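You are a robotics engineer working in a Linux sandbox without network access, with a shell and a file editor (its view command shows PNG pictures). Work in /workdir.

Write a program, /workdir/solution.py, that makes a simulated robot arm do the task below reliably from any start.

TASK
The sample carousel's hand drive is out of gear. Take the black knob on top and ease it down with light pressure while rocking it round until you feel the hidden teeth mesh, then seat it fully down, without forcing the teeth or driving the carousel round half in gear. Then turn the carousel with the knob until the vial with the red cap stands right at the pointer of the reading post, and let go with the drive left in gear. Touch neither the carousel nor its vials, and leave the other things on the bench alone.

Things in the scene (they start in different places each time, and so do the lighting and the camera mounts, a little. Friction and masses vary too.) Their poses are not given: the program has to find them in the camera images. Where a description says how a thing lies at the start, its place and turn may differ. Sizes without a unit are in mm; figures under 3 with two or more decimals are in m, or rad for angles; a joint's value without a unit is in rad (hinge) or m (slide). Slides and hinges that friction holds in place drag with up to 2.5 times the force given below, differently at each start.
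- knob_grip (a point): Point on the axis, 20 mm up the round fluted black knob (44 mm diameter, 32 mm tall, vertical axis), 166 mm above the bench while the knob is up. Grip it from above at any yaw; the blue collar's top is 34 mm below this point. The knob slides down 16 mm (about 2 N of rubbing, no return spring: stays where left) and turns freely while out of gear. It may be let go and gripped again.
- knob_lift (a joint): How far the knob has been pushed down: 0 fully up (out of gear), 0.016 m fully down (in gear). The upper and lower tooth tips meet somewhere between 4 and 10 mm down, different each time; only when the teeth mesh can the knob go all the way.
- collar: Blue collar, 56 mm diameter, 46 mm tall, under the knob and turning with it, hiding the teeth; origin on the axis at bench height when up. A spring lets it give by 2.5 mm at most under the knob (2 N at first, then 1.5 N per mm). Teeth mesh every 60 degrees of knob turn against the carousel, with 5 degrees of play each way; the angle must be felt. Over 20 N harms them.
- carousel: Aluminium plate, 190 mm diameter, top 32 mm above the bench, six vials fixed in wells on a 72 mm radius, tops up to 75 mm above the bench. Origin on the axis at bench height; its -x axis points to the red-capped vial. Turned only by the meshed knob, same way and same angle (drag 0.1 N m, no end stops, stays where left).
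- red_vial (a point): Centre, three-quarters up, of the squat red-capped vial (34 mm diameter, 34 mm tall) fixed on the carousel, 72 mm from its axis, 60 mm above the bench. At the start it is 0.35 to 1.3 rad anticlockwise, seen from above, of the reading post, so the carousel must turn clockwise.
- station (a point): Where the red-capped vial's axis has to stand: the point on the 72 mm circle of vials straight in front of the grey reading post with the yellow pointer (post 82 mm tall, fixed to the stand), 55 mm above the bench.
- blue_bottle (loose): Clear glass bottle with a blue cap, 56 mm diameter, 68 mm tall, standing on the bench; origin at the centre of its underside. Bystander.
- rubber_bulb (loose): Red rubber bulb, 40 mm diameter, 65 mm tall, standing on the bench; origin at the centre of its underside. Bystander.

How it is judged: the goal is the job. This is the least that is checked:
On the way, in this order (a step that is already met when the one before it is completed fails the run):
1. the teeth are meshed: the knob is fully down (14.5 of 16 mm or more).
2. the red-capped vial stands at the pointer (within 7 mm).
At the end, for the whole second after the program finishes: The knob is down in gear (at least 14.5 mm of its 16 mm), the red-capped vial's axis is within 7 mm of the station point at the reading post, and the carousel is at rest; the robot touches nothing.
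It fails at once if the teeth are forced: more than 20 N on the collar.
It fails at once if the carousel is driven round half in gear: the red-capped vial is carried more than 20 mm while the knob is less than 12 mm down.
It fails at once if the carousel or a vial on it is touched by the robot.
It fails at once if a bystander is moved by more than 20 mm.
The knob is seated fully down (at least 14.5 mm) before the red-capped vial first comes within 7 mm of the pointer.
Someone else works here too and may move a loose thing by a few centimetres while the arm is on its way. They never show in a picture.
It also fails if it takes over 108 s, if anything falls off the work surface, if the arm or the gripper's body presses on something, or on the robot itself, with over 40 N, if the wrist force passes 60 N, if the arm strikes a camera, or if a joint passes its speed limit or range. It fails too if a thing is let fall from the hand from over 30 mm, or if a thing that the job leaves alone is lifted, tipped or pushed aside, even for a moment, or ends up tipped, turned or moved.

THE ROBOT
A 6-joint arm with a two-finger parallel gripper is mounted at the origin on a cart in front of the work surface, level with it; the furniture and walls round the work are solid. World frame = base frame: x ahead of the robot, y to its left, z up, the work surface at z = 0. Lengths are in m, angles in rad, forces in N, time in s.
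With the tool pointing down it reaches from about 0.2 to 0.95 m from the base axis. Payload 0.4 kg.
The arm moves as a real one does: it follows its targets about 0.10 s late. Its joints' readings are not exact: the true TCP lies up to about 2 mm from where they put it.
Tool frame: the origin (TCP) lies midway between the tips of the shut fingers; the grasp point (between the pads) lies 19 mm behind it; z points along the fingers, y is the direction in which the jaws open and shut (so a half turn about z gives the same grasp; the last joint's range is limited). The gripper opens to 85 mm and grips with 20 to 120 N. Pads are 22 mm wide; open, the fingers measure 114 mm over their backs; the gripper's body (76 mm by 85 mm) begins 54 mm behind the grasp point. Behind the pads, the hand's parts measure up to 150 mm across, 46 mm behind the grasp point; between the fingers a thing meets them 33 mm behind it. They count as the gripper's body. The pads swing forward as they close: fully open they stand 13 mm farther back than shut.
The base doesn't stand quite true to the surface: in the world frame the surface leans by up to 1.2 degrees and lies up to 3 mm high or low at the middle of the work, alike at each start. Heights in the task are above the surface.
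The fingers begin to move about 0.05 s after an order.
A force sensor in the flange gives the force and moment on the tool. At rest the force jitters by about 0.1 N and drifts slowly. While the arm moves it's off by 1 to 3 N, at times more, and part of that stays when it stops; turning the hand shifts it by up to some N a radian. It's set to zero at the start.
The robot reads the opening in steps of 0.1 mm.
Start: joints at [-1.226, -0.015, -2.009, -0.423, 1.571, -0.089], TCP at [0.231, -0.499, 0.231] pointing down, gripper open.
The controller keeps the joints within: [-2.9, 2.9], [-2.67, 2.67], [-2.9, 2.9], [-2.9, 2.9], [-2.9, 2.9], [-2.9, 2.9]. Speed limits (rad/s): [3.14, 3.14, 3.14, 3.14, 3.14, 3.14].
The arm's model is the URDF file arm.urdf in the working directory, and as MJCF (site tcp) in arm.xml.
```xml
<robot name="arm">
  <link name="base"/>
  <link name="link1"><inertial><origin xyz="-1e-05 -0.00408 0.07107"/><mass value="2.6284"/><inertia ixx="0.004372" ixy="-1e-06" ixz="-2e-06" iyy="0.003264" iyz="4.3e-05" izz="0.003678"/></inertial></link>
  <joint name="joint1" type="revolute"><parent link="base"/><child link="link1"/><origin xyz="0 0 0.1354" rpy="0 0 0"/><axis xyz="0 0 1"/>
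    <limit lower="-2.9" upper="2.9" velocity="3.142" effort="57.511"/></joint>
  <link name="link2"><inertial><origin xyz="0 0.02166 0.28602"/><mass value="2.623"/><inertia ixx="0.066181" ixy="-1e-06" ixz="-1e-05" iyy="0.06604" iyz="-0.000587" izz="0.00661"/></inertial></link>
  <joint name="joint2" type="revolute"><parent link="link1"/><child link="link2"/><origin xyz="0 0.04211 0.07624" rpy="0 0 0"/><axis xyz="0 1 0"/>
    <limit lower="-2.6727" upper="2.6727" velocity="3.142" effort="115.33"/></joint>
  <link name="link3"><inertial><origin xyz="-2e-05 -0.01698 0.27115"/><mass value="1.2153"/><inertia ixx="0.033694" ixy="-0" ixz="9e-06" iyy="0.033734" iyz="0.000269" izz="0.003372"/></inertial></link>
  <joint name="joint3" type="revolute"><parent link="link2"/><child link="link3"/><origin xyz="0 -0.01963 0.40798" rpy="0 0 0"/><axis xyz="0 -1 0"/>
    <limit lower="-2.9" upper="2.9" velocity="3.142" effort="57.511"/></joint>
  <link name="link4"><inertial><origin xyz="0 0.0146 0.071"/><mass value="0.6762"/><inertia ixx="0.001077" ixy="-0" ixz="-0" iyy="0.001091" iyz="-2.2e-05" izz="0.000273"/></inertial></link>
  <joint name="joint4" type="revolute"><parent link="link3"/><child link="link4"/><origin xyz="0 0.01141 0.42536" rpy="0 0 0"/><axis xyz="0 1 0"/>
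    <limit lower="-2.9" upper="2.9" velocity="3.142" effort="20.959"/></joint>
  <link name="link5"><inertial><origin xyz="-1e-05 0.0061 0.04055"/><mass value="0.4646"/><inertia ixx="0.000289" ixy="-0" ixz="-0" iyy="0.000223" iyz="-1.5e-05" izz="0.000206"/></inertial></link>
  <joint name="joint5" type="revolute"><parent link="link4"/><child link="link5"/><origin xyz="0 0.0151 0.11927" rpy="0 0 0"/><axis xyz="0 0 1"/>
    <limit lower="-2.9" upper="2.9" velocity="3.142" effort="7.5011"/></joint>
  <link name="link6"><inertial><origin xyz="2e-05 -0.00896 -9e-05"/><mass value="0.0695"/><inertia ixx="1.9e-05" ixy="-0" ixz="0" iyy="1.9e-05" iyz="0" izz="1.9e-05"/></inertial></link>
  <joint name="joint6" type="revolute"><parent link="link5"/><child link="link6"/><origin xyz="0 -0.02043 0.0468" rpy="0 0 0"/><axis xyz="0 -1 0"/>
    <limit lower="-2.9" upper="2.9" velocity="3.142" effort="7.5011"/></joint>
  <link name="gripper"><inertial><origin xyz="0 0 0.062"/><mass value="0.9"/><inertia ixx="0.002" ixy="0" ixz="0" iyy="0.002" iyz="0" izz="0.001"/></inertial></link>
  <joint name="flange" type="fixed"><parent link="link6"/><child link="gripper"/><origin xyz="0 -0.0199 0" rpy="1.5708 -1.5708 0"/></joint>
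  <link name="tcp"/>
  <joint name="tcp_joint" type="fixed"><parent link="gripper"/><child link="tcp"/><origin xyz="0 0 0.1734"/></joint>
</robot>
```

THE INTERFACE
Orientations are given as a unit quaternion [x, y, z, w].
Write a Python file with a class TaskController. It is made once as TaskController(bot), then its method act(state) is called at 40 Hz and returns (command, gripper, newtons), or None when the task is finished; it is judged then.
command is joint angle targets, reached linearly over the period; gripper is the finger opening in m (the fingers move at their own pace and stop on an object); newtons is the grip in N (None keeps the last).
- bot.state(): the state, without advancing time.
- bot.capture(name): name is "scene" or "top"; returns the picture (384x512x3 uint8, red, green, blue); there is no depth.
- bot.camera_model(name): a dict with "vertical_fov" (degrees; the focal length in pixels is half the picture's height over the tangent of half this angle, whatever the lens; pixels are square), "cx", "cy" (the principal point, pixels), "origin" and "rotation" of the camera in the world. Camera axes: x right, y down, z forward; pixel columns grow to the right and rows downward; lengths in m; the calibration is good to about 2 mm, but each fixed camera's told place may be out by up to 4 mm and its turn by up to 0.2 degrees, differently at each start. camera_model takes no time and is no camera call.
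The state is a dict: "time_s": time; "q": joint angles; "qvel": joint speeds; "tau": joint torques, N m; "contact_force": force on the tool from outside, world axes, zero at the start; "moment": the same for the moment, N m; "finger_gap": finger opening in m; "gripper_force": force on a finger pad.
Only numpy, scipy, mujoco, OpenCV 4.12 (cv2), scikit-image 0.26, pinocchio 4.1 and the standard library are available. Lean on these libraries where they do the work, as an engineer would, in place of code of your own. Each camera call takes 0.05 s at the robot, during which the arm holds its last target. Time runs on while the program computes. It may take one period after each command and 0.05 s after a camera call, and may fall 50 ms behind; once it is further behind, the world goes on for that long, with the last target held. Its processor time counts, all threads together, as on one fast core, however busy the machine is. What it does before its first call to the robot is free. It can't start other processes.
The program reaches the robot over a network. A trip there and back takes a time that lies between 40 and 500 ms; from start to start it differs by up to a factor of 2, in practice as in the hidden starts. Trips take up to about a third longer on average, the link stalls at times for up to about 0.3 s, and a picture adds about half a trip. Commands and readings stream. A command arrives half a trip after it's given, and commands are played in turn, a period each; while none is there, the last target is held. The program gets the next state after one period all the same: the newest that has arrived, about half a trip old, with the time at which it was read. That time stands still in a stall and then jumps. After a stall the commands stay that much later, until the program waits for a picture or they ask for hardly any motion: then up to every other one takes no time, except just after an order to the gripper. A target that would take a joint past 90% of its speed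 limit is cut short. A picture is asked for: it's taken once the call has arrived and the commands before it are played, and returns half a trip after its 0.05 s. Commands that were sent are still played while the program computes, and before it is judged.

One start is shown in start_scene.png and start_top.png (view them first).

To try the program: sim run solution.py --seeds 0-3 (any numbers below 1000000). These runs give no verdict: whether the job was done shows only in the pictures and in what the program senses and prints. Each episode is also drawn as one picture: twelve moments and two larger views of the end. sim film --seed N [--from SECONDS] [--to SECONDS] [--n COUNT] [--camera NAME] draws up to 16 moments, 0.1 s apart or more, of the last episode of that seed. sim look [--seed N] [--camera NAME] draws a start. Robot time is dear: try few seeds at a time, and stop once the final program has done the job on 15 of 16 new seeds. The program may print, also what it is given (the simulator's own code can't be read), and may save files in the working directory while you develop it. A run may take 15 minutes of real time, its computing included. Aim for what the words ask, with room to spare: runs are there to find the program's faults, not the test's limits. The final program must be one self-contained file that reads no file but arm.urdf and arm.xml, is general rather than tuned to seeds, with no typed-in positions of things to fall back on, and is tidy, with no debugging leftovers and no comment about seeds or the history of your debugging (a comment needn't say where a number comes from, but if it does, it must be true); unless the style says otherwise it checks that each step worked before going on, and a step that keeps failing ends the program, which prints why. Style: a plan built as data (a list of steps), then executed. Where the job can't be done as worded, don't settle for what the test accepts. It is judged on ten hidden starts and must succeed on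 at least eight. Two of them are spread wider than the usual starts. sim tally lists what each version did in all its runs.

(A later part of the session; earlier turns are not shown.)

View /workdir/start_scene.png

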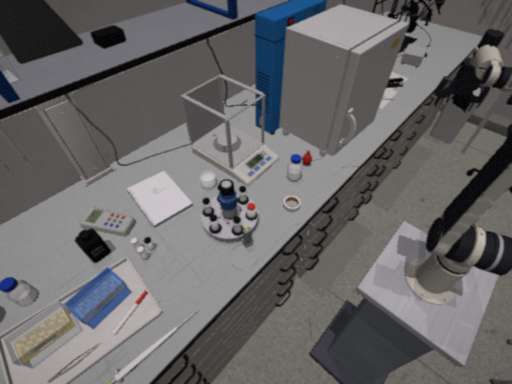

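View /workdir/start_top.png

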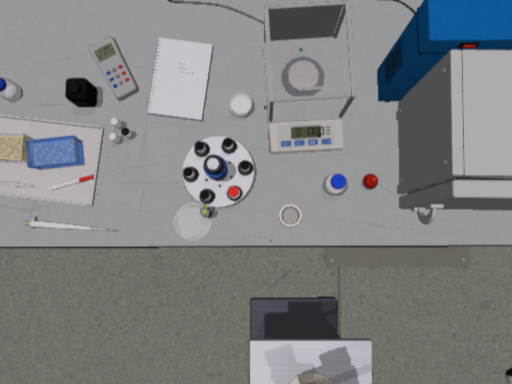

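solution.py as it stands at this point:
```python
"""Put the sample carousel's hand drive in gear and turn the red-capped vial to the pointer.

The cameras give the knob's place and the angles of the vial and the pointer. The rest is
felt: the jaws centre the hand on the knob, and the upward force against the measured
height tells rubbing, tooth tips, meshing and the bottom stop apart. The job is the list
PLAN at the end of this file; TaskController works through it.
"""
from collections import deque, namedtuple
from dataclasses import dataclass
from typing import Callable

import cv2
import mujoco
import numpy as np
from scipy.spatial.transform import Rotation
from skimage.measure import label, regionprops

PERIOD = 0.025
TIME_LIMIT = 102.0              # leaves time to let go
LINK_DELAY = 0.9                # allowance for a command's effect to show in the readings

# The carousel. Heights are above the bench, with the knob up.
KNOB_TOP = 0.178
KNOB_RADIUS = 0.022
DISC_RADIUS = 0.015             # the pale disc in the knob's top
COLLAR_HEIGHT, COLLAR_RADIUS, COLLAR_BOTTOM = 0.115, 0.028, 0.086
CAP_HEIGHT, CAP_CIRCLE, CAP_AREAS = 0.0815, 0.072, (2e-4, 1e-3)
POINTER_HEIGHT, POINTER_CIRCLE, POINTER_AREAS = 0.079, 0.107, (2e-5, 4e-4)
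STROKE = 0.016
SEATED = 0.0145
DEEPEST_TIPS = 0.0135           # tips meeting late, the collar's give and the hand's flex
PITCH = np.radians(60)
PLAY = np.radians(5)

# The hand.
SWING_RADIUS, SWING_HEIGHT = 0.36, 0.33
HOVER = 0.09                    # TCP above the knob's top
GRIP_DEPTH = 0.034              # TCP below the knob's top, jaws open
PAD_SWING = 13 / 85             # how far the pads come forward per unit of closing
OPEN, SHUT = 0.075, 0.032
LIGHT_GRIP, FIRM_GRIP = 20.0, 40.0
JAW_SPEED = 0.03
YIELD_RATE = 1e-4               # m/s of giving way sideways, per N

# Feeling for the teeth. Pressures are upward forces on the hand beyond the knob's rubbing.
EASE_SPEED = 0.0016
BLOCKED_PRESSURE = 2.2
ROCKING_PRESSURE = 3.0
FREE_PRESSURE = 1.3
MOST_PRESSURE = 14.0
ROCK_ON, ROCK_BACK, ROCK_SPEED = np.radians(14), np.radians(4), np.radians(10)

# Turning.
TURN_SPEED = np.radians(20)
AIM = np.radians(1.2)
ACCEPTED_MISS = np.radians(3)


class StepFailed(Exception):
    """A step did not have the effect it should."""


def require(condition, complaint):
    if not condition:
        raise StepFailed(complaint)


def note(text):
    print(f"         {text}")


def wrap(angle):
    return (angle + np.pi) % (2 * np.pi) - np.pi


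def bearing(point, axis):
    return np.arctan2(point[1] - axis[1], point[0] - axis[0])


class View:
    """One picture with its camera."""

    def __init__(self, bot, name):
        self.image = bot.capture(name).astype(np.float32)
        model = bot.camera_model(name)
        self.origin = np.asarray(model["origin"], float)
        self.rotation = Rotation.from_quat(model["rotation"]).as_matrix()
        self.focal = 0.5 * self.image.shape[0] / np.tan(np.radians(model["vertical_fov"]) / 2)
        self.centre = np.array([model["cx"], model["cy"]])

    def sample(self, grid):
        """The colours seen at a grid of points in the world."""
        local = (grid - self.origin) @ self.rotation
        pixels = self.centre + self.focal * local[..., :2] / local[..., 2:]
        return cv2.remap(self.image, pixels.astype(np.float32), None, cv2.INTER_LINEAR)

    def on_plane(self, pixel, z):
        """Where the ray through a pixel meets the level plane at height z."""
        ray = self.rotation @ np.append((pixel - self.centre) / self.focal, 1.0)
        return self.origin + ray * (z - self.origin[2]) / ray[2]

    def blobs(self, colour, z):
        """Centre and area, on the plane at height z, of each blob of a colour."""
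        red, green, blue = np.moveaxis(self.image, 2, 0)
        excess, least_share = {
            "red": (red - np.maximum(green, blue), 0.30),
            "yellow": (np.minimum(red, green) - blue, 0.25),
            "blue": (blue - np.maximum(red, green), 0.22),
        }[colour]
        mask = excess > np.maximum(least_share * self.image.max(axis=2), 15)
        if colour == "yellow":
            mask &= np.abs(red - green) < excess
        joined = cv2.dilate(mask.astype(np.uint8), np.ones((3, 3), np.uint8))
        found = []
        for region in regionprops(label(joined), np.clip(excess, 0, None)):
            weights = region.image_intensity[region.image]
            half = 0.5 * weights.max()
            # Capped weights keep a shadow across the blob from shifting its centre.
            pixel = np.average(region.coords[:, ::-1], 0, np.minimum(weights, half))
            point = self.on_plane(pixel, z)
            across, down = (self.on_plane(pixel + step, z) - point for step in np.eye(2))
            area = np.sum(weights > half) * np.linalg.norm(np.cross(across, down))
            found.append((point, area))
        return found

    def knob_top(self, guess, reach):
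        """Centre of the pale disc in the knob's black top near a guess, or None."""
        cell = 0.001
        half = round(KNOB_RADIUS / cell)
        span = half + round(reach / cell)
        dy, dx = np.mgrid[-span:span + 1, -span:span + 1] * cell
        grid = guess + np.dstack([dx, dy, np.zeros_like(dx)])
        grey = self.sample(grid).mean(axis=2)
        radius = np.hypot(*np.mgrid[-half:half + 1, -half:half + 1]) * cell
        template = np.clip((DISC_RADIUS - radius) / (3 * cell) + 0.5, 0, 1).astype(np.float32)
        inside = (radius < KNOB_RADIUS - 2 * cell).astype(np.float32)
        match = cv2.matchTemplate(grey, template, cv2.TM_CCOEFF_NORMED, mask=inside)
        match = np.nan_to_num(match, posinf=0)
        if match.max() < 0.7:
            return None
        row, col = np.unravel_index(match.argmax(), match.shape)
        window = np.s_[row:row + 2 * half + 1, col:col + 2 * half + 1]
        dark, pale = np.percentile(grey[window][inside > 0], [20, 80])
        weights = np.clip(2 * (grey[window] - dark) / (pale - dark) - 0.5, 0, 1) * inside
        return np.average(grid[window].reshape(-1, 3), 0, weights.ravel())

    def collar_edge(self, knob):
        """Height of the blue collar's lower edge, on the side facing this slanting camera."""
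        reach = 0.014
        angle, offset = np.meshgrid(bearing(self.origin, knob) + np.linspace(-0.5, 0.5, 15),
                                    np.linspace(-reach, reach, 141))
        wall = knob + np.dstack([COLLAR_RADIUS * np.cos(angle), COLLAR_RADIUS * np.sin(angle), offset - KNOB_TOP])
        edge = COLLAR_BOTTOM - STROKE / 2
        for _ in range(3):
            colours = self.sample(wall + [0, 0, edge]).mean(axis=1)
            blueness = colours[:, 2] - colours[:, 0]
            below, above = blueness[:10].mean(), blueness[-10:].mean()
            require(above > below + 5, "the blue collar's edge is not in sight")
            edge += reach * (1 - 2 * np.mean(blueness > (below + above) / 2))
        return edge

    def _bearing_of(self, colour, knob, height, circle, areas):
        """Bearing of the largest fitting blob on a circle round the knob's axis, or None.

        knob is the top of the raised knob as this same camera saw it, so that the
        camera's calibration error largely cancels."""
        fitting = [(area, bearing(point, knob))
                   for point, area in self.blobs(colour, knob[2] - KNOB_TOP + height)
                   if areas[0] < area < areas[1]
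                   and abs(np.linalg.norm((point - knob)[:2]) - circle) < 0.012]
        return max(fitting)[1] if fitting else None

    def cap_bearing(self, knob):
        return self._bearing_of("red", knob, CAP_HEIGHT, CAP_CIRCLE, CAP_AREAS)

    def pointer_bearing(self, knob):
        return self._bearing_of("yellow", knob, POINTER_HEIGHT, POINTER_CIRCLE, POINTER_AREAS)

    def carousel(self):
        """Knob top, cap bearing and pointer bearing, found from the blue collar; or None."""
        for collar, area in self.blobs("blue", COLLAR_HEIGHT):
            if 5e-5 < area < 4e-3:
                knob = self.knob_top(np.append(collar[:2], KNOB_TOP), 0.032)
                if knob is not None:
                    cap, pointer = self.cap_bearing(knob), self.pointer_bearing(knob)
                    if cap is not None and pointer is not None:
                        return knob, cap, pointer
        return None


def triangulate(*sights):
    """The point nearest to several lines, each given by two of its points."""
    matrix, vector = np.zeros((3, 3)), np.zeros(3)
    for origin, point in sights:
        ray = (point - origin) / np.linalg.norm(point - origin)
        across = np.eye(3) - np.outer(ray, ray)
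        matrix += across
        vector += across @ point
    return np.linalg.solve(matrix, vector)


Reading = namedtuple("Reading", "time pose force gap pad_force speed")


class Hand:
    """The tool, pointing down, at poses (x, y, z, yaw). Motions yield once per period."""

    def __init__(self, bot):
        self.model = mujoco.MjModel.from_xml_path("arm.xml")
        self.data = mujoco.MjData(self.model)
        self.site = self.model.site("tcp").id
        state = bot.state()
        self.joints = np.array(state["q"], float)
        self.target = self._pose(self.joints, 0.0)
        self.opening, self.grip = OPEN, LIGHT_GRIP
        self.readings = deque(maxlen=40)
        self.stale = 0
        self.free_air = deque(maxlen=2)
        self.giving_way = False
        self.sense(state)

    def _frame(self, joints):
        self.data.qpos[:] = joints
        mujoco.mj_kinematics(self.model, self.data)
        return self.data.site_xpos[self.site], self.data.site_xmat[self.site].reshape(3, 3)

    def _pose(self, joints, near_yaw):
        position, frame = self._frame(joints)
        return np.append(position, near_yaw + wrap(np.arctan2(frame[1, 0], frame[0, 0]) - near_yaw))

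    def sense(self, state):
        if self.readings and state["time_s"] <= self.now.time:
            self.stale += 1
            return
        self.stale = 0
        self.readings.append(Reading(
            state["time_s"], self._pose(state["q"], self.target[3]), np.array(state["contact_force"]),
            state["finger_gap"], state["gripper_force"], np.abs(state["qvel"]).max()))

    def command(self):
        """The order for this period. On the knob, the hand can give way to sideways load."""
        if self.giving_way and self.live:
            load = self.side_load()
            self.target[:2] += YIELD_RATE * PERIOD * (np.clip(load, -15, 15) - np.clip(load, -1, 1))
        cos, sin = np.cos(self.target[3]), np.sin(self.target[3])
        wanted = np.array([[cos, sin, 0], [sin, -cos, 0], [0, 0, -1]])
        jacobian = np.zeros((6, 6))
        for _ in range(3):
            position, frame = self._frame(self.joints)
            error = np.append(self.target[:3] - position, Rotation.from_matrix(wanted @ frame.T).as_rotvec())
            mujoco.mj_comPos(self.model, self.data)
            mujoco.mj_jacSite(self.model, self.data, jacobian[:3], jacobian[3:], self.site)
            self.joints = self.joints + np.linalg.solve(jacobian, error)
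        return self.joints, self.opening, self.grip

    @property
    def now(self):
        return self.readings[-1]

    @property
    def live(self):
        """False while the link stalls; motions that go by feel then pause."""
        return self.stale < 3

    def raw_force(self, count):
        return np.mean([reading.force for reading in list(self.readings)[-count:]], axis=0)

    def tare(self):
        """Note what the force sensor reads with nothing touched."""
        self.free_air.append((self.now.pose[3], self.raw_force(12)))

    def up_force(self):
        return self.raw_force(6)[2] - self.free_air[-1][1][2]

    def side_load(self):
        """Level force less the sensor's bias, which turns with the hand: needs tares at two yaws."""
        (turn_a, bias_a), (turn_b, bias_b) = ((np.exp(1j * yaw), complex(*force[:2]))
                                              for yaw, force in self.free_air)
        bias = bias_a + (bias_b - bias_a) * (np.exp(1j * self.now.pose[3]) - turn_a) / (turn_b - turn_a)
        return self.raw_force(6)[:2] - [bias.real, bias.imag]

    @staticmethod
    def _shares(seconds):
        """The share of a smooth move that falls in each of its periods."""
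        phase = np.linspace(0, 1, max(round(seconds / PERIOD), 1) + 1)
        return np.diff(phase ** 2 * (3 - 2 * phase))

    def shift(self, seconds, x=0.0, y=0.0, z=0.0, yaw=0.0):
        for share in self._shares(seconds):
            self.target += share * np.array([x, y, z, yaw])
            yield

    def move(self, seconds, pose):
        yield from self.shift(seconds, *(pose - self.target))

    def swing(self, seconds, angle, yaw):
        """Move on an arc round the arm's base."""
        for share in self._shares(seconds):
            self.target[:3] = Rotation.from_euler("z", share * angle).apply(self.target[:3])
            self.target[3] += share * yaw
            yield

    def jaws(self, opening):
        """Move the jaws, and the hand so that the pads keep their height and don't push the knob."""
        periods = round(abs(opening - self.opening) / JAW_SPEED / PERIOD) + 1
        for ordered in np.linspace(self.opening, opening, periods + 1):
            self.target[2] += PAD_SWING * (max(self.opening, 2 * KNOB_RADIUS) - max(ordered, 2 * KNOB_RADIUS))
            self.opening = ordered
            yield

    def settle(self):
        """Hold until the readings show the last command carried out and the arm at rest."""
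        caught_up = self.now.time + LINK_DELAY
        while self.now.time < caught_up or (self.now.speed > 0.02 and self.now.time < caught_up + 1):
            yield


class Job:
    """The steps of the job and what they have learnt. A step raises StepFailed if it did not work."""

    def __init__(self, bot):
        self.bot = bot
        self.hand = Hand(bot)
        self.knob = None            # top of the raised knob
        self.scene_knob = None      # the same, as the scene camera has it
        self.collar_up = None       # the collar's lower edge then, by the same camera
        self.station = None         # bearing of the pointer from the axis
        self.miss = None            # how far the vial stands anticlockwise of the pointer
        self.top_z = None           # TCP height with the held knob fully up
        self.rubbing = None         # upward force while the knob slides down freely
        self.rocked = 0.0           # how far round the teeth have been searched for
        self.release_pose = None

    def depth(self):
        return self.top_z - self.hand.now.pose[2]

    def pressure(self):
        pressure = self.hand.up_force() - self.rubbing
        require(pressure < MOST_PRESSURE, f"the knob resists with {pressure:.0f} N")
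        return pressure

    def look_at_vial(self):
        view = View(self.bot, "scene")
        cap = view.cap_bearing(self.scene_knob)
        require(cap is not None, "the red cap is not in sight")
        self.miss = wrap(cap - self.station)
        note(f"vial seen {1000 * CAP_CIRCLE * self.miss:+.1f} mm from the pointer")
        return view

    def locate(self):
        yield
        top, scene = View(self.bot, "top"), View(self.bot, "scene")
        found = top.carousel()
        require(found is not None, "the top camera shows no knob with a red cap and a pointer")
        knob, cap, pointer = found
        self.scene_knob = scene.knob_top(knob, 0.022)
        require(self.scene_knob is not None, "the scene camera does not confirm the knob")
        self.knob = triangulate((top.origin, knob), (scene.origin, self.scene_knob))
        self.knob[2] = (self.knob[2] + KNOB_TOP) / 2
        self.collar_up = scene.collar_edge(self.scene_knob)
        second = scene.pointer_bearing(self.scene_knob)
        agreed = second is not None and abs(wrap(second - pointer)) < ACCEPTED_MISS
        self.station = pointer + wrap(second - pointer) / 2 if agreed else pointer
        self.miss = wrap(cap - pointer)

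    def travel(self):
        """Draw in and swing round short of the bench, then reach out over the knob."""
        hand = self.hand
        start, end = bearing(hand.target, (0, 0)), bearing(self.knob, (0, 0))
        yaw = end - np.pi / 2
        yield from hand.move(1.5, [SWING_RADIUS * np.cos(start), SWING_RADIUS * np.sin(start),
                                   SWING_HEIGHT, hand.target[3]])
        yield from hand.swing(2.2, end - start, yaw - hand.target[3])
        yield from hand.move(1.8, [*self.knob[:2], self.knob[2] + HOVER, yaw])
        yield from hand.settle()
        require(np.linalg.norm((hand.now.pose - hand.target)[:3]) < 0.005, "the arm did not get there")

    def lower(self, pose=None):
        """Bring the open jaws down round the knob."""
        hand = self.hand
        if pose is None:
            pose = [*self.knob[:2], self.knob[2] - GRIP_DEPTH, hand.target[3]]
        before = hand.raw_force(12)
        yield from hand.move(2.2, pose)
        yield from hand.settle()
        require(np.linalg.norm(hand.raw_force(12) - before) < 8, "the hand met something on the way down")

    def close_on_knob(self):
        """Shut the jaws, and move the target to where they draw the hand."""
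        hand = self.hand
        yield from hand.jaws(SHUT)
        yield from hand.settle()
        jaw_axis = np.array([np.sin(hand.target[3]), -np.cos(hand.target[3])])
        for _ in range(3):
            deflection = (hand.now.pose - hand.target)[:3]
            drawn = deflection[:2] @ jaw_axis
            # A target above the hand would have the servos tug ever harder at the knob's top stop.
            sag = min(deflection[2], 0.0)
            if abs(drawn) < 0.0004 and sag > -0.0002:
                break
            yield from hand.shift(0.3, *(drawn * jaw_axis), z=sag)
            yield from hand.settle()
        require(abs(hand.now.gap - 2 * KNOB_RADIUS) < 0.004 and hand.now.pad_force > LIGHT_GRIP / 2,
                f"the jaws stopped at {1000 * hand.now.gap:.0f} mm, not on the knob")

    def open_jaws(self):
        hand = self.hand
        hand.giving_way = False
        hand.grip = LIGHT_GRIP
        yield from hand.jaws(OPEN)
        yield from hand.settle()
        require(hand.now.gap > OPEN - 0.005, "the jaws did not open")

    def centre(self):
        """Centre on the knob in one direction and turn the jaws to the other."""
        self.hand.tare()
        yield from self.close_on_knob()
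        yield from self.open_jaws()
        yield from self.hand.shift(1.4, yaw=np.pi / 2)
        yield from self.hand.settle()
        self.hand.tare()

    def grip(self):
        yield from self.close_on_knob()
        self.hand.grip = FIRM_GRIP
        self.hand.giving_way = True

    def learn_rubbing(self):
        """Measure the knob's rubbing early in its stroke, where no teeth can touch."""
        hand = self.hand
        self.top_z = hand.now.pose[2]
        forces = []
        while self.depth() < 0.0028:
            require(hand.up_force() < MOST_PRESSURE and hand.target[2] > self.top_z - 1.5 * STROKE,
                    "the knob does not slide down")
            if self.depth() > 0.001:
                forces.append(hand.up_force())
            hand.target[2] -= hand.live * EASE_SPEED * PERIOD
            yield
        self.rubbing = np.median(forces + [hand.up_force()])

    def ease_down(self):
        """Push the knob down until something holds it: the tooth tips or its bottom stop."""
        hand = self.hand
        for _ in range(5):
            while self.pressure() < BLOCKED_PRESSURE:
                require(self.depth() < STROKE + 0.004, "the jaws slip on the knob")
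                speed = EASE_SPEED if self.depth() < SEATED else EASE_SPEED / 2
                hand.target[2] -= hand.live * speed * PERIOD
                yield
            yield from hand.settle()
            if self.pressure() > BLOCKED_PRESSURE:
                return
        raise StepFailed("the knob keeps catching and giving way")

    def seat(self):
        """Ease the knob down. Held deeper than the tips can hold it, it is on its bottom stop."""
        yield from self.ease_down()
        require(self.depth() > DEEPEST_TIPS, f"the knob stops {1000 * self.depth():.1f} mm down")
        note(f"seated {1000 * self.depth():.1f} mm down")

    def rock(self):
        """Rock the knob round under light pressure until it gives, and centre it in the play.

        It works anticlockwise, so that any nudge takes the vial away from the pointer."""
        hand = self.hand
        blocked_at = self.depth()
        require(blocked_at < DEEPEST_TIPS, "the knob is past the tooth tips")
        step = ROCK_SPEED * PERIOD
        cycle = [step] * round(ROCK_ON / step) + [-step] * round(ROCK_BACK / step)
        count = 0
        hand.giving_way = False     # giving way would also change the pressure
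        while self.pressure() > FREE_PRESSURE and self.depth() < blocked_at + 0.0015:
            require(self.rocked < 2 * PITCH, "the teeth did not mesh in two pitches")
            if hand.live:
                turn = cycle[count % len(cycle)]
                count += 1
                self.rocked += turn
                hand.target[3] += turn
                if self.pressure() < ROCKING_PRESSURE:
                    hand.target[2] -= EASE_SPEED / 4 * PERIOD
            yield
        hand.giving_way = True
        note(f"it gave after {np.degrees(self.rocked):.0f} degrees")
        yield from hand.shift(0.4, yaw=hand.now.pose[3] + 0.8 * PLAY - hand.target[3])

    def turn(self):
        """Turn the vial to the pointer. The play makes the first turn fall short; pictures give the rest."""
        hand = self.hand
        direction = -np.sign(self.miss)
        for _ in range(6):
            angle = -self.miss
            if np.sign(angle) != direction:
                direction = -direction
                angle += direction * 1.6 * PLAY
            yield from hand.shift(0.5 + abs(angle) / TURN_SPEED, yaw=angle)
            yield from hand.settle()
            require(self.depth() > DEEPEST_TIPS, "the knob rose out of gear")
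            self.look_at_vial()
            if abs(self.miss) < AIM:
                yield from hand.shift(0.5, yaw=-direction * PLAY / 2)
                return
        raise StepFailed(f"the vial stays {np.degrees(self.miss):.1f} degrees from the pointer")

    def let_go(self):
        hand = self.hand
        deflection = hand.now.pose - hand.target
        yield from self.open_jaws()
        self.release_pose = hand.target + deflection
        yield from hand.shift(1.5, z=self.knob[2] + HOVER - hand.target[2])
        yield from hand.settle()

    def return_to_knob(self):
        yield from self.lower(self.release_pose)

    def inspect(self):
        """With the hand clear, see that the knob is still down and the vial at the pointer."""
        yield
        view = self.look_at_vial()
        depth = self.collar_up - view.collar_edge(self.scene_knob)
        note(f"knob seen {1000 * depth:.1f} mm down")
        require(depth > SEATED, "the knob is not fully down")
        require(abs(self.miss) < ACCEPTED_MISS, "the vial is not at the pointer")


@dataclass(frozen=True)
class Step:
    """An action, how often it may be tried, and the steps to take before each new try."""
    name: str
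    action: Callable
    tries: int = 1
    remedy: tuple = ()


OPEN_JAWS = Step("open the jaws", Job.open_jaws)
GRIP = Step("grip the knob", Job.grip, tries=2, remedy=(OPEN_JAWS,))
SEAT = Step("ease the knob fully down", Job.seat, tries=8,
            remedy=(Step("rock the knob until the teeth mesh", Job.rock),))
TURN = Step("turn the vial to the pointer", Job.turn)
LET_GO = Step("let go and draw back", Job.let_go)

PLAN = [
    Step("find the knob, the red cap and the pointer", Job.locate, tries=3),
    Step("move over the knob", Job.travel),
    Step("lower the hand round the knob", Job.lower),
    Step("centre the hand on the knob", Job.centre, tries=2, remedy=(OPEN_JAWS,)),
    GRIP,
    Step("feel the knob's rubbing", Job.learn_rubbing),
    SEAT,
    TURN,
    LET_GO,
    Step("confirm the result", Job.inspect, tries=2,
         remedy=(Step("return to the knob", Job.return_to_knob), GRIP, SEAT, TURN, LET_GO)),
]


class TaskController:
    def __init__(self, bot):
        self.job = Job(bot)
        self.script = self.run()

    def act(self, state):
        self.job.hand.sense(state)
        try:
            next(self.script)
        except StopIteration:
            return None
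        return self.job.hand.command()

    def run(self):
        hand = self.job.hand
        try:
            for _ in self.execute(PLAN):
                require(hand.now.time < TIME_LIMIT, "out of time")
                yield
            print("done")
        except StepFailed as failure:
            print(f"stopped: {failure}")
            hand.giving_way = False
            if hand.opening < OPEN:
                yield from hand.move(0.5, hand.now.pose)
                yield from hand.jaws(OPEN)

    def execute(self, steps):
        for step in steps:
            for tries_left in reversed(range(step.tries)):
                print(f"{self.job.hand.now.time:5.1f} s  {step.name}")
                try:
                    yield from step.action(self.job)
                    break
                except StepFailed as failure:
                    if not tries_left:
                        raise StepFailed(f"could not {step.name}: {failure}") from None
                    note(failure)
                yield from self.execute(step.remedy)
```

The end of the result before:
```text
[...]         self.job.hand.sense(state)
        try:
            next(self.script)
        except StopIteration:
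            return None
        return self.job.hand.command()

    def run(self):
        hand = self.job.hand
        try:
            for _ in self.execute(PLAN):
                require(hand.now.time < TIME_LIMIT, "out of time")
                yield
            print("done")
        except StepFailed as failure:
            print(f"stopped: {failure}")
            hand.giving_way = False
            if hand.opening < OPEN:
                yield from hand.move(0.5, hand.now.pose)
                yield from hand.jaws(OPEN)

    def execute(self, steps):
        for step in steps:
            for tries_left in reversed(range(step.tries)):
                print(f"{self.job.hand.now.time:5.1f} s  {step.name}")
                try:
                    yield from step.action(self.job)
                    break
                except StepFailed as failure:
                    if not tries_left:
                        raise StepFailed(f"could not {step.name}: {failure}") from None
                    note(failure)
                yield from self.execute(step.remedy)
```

```bash
cd /workdir; python - <<'E'
s=open('solution.py').read()
a="""            self.look_at_vial()
            if abs(self.miss) < AIM:
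"""
assert s.count(a)==1
s=s.replace(a,"""            self.look_at_vial()
            require(abs(self.miss) < 4 * PLAY, "the carousel did not follow the knob")
            if abs(self.miss) < AIM:
""")
open('solution.py','w').write(s)
E
sim run solution.py --seeds 100-105 | tee f1.txt | grep -vE " s  (find|move|lower|centre|grip|feel|ease|rock|turn|let)"
```

```text
seed 100: ran (58.21 s, 0.18 s of it while the program computed)
  peaks (forces smoothed over 0.04 s; joint_speed as a share of its limit): {'wrist_N': 28.77, 'joint_speed': 0.54}
  printed:
             the knob stops 6.7 mm down
             it gave after 43 degrees
             seated 16.3 mm down
             vial seen +5.7 mm from the pointer
             vial seen +0.1 mm from the pointer
     56.2 s  confirm the result
             vial seen -1.0 mm from the pointer
             knob seen 15.5 mm down
    done
seed 101: ran (54.58 s, 0.3 s of it while the program computed)
  peaks (forces smoothed over 0.04 s; joint_speed as a share of its limit): {'wrist_N': 9.77, 'joint_speed': 0.54}
  printed:
             the knob stops 5.9 mm down
             it gave after 23 degrees
             seated 15.5 mm down
             vial seen +6.1 mm from the pointer
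             vial seen +0.3 mm from the pointer
     52.2 s  confirm the result
             vial seen -0.5 mm from the pointer
             knob seen 16.1 mm down
    done
seed 102: ran (55.17 s, 0.19 s of it while the program computed)
  peaks (forces smoothed over 0.04 s; joint_speed as a share of its limit): {'wrist_N': 10.85, 'joint_speed': 0.54}
  printed:
             the knob stops 5.2 mm down
             it gave after 34 degrees
             seated 16.0 mm down
             vial seen +4.7 mm from the pointer
             vial seen +0.1 mm from the pointer
     53.2 s  confirm the result
             vial seen -1.0 mm from the pointer
             knob seen 15.7 mm down
    done
seed 103: ran (56.65 s, 0.16 s of it while the program computed)
  peaks (forces smoothed over 0.04 s; joint_speed as a share of its limit): {'wrist_N': 23.52, 'joint_speed': 0.54}
  printed:
             the knob stops 9.0 mm down
             it gave after 31 degrees
             seated 16.1 mm down
             vial seen +7.1 mm from the pointer
             vial seen -0.4 mm from the pointer
     54.6 s  confirm the result
             vial seen -0.5 mm from the pointer
             knob seen 15.1 mm down
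    done
seed 104: ran (54.59 s, 0.12 s of it while the program computed)
  peaks (forces smoothed over 0.04 s; joint_speed as a share of its limit): {'wrist_N': 30.94, 'joint_speed': 0.54}
  printed:
             the knob stops 6.5 mm down
             it gave after 23 degrees
             seated 16.1 mm down
             vial seen +4.4 mm from the pointer
             vial seen -0.1 mm from the pointer
     52.4 s  confirm the result
             vial seen -0.2 mm from the pointer
             knob seen 15.7 mm down
    done
seed 105: ran (54.58 s, 0.11 s of it while the program computed)
  peaks (forces smoothed over 0.04 s; joint_speed as a share of its limit): {'wrist_N': 10.91, 'joint_speed': 0.54}
  printed:
             the knob stops 5.7 mm down
             it gave after 21 degrees
             seated 16.1 mm down
             vial seen +6.2 mm from the pointer
             vial seen +0.2 mm from the pointer
     52.3 s  confirm the result
             vial seen +0.3 mm from the pointer
             knob seen 15.9 mm down
    done
seed 100 drawn, picture: /workdir/pics/film_29_100.png
seed 101 drawn, picture: /workdir/pics/film_29_101.png
seed 102 drawn, picture: /workdir/pics/film_29_102.png
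seed 103 drawn, picture: /workdir/pics/film_29_103.png
seed 104 drawn, picture: /workdir/pics/film_29_104.png
seed 105 drawn, picture: /workdir/pics/film_29_105.png
6 run
```

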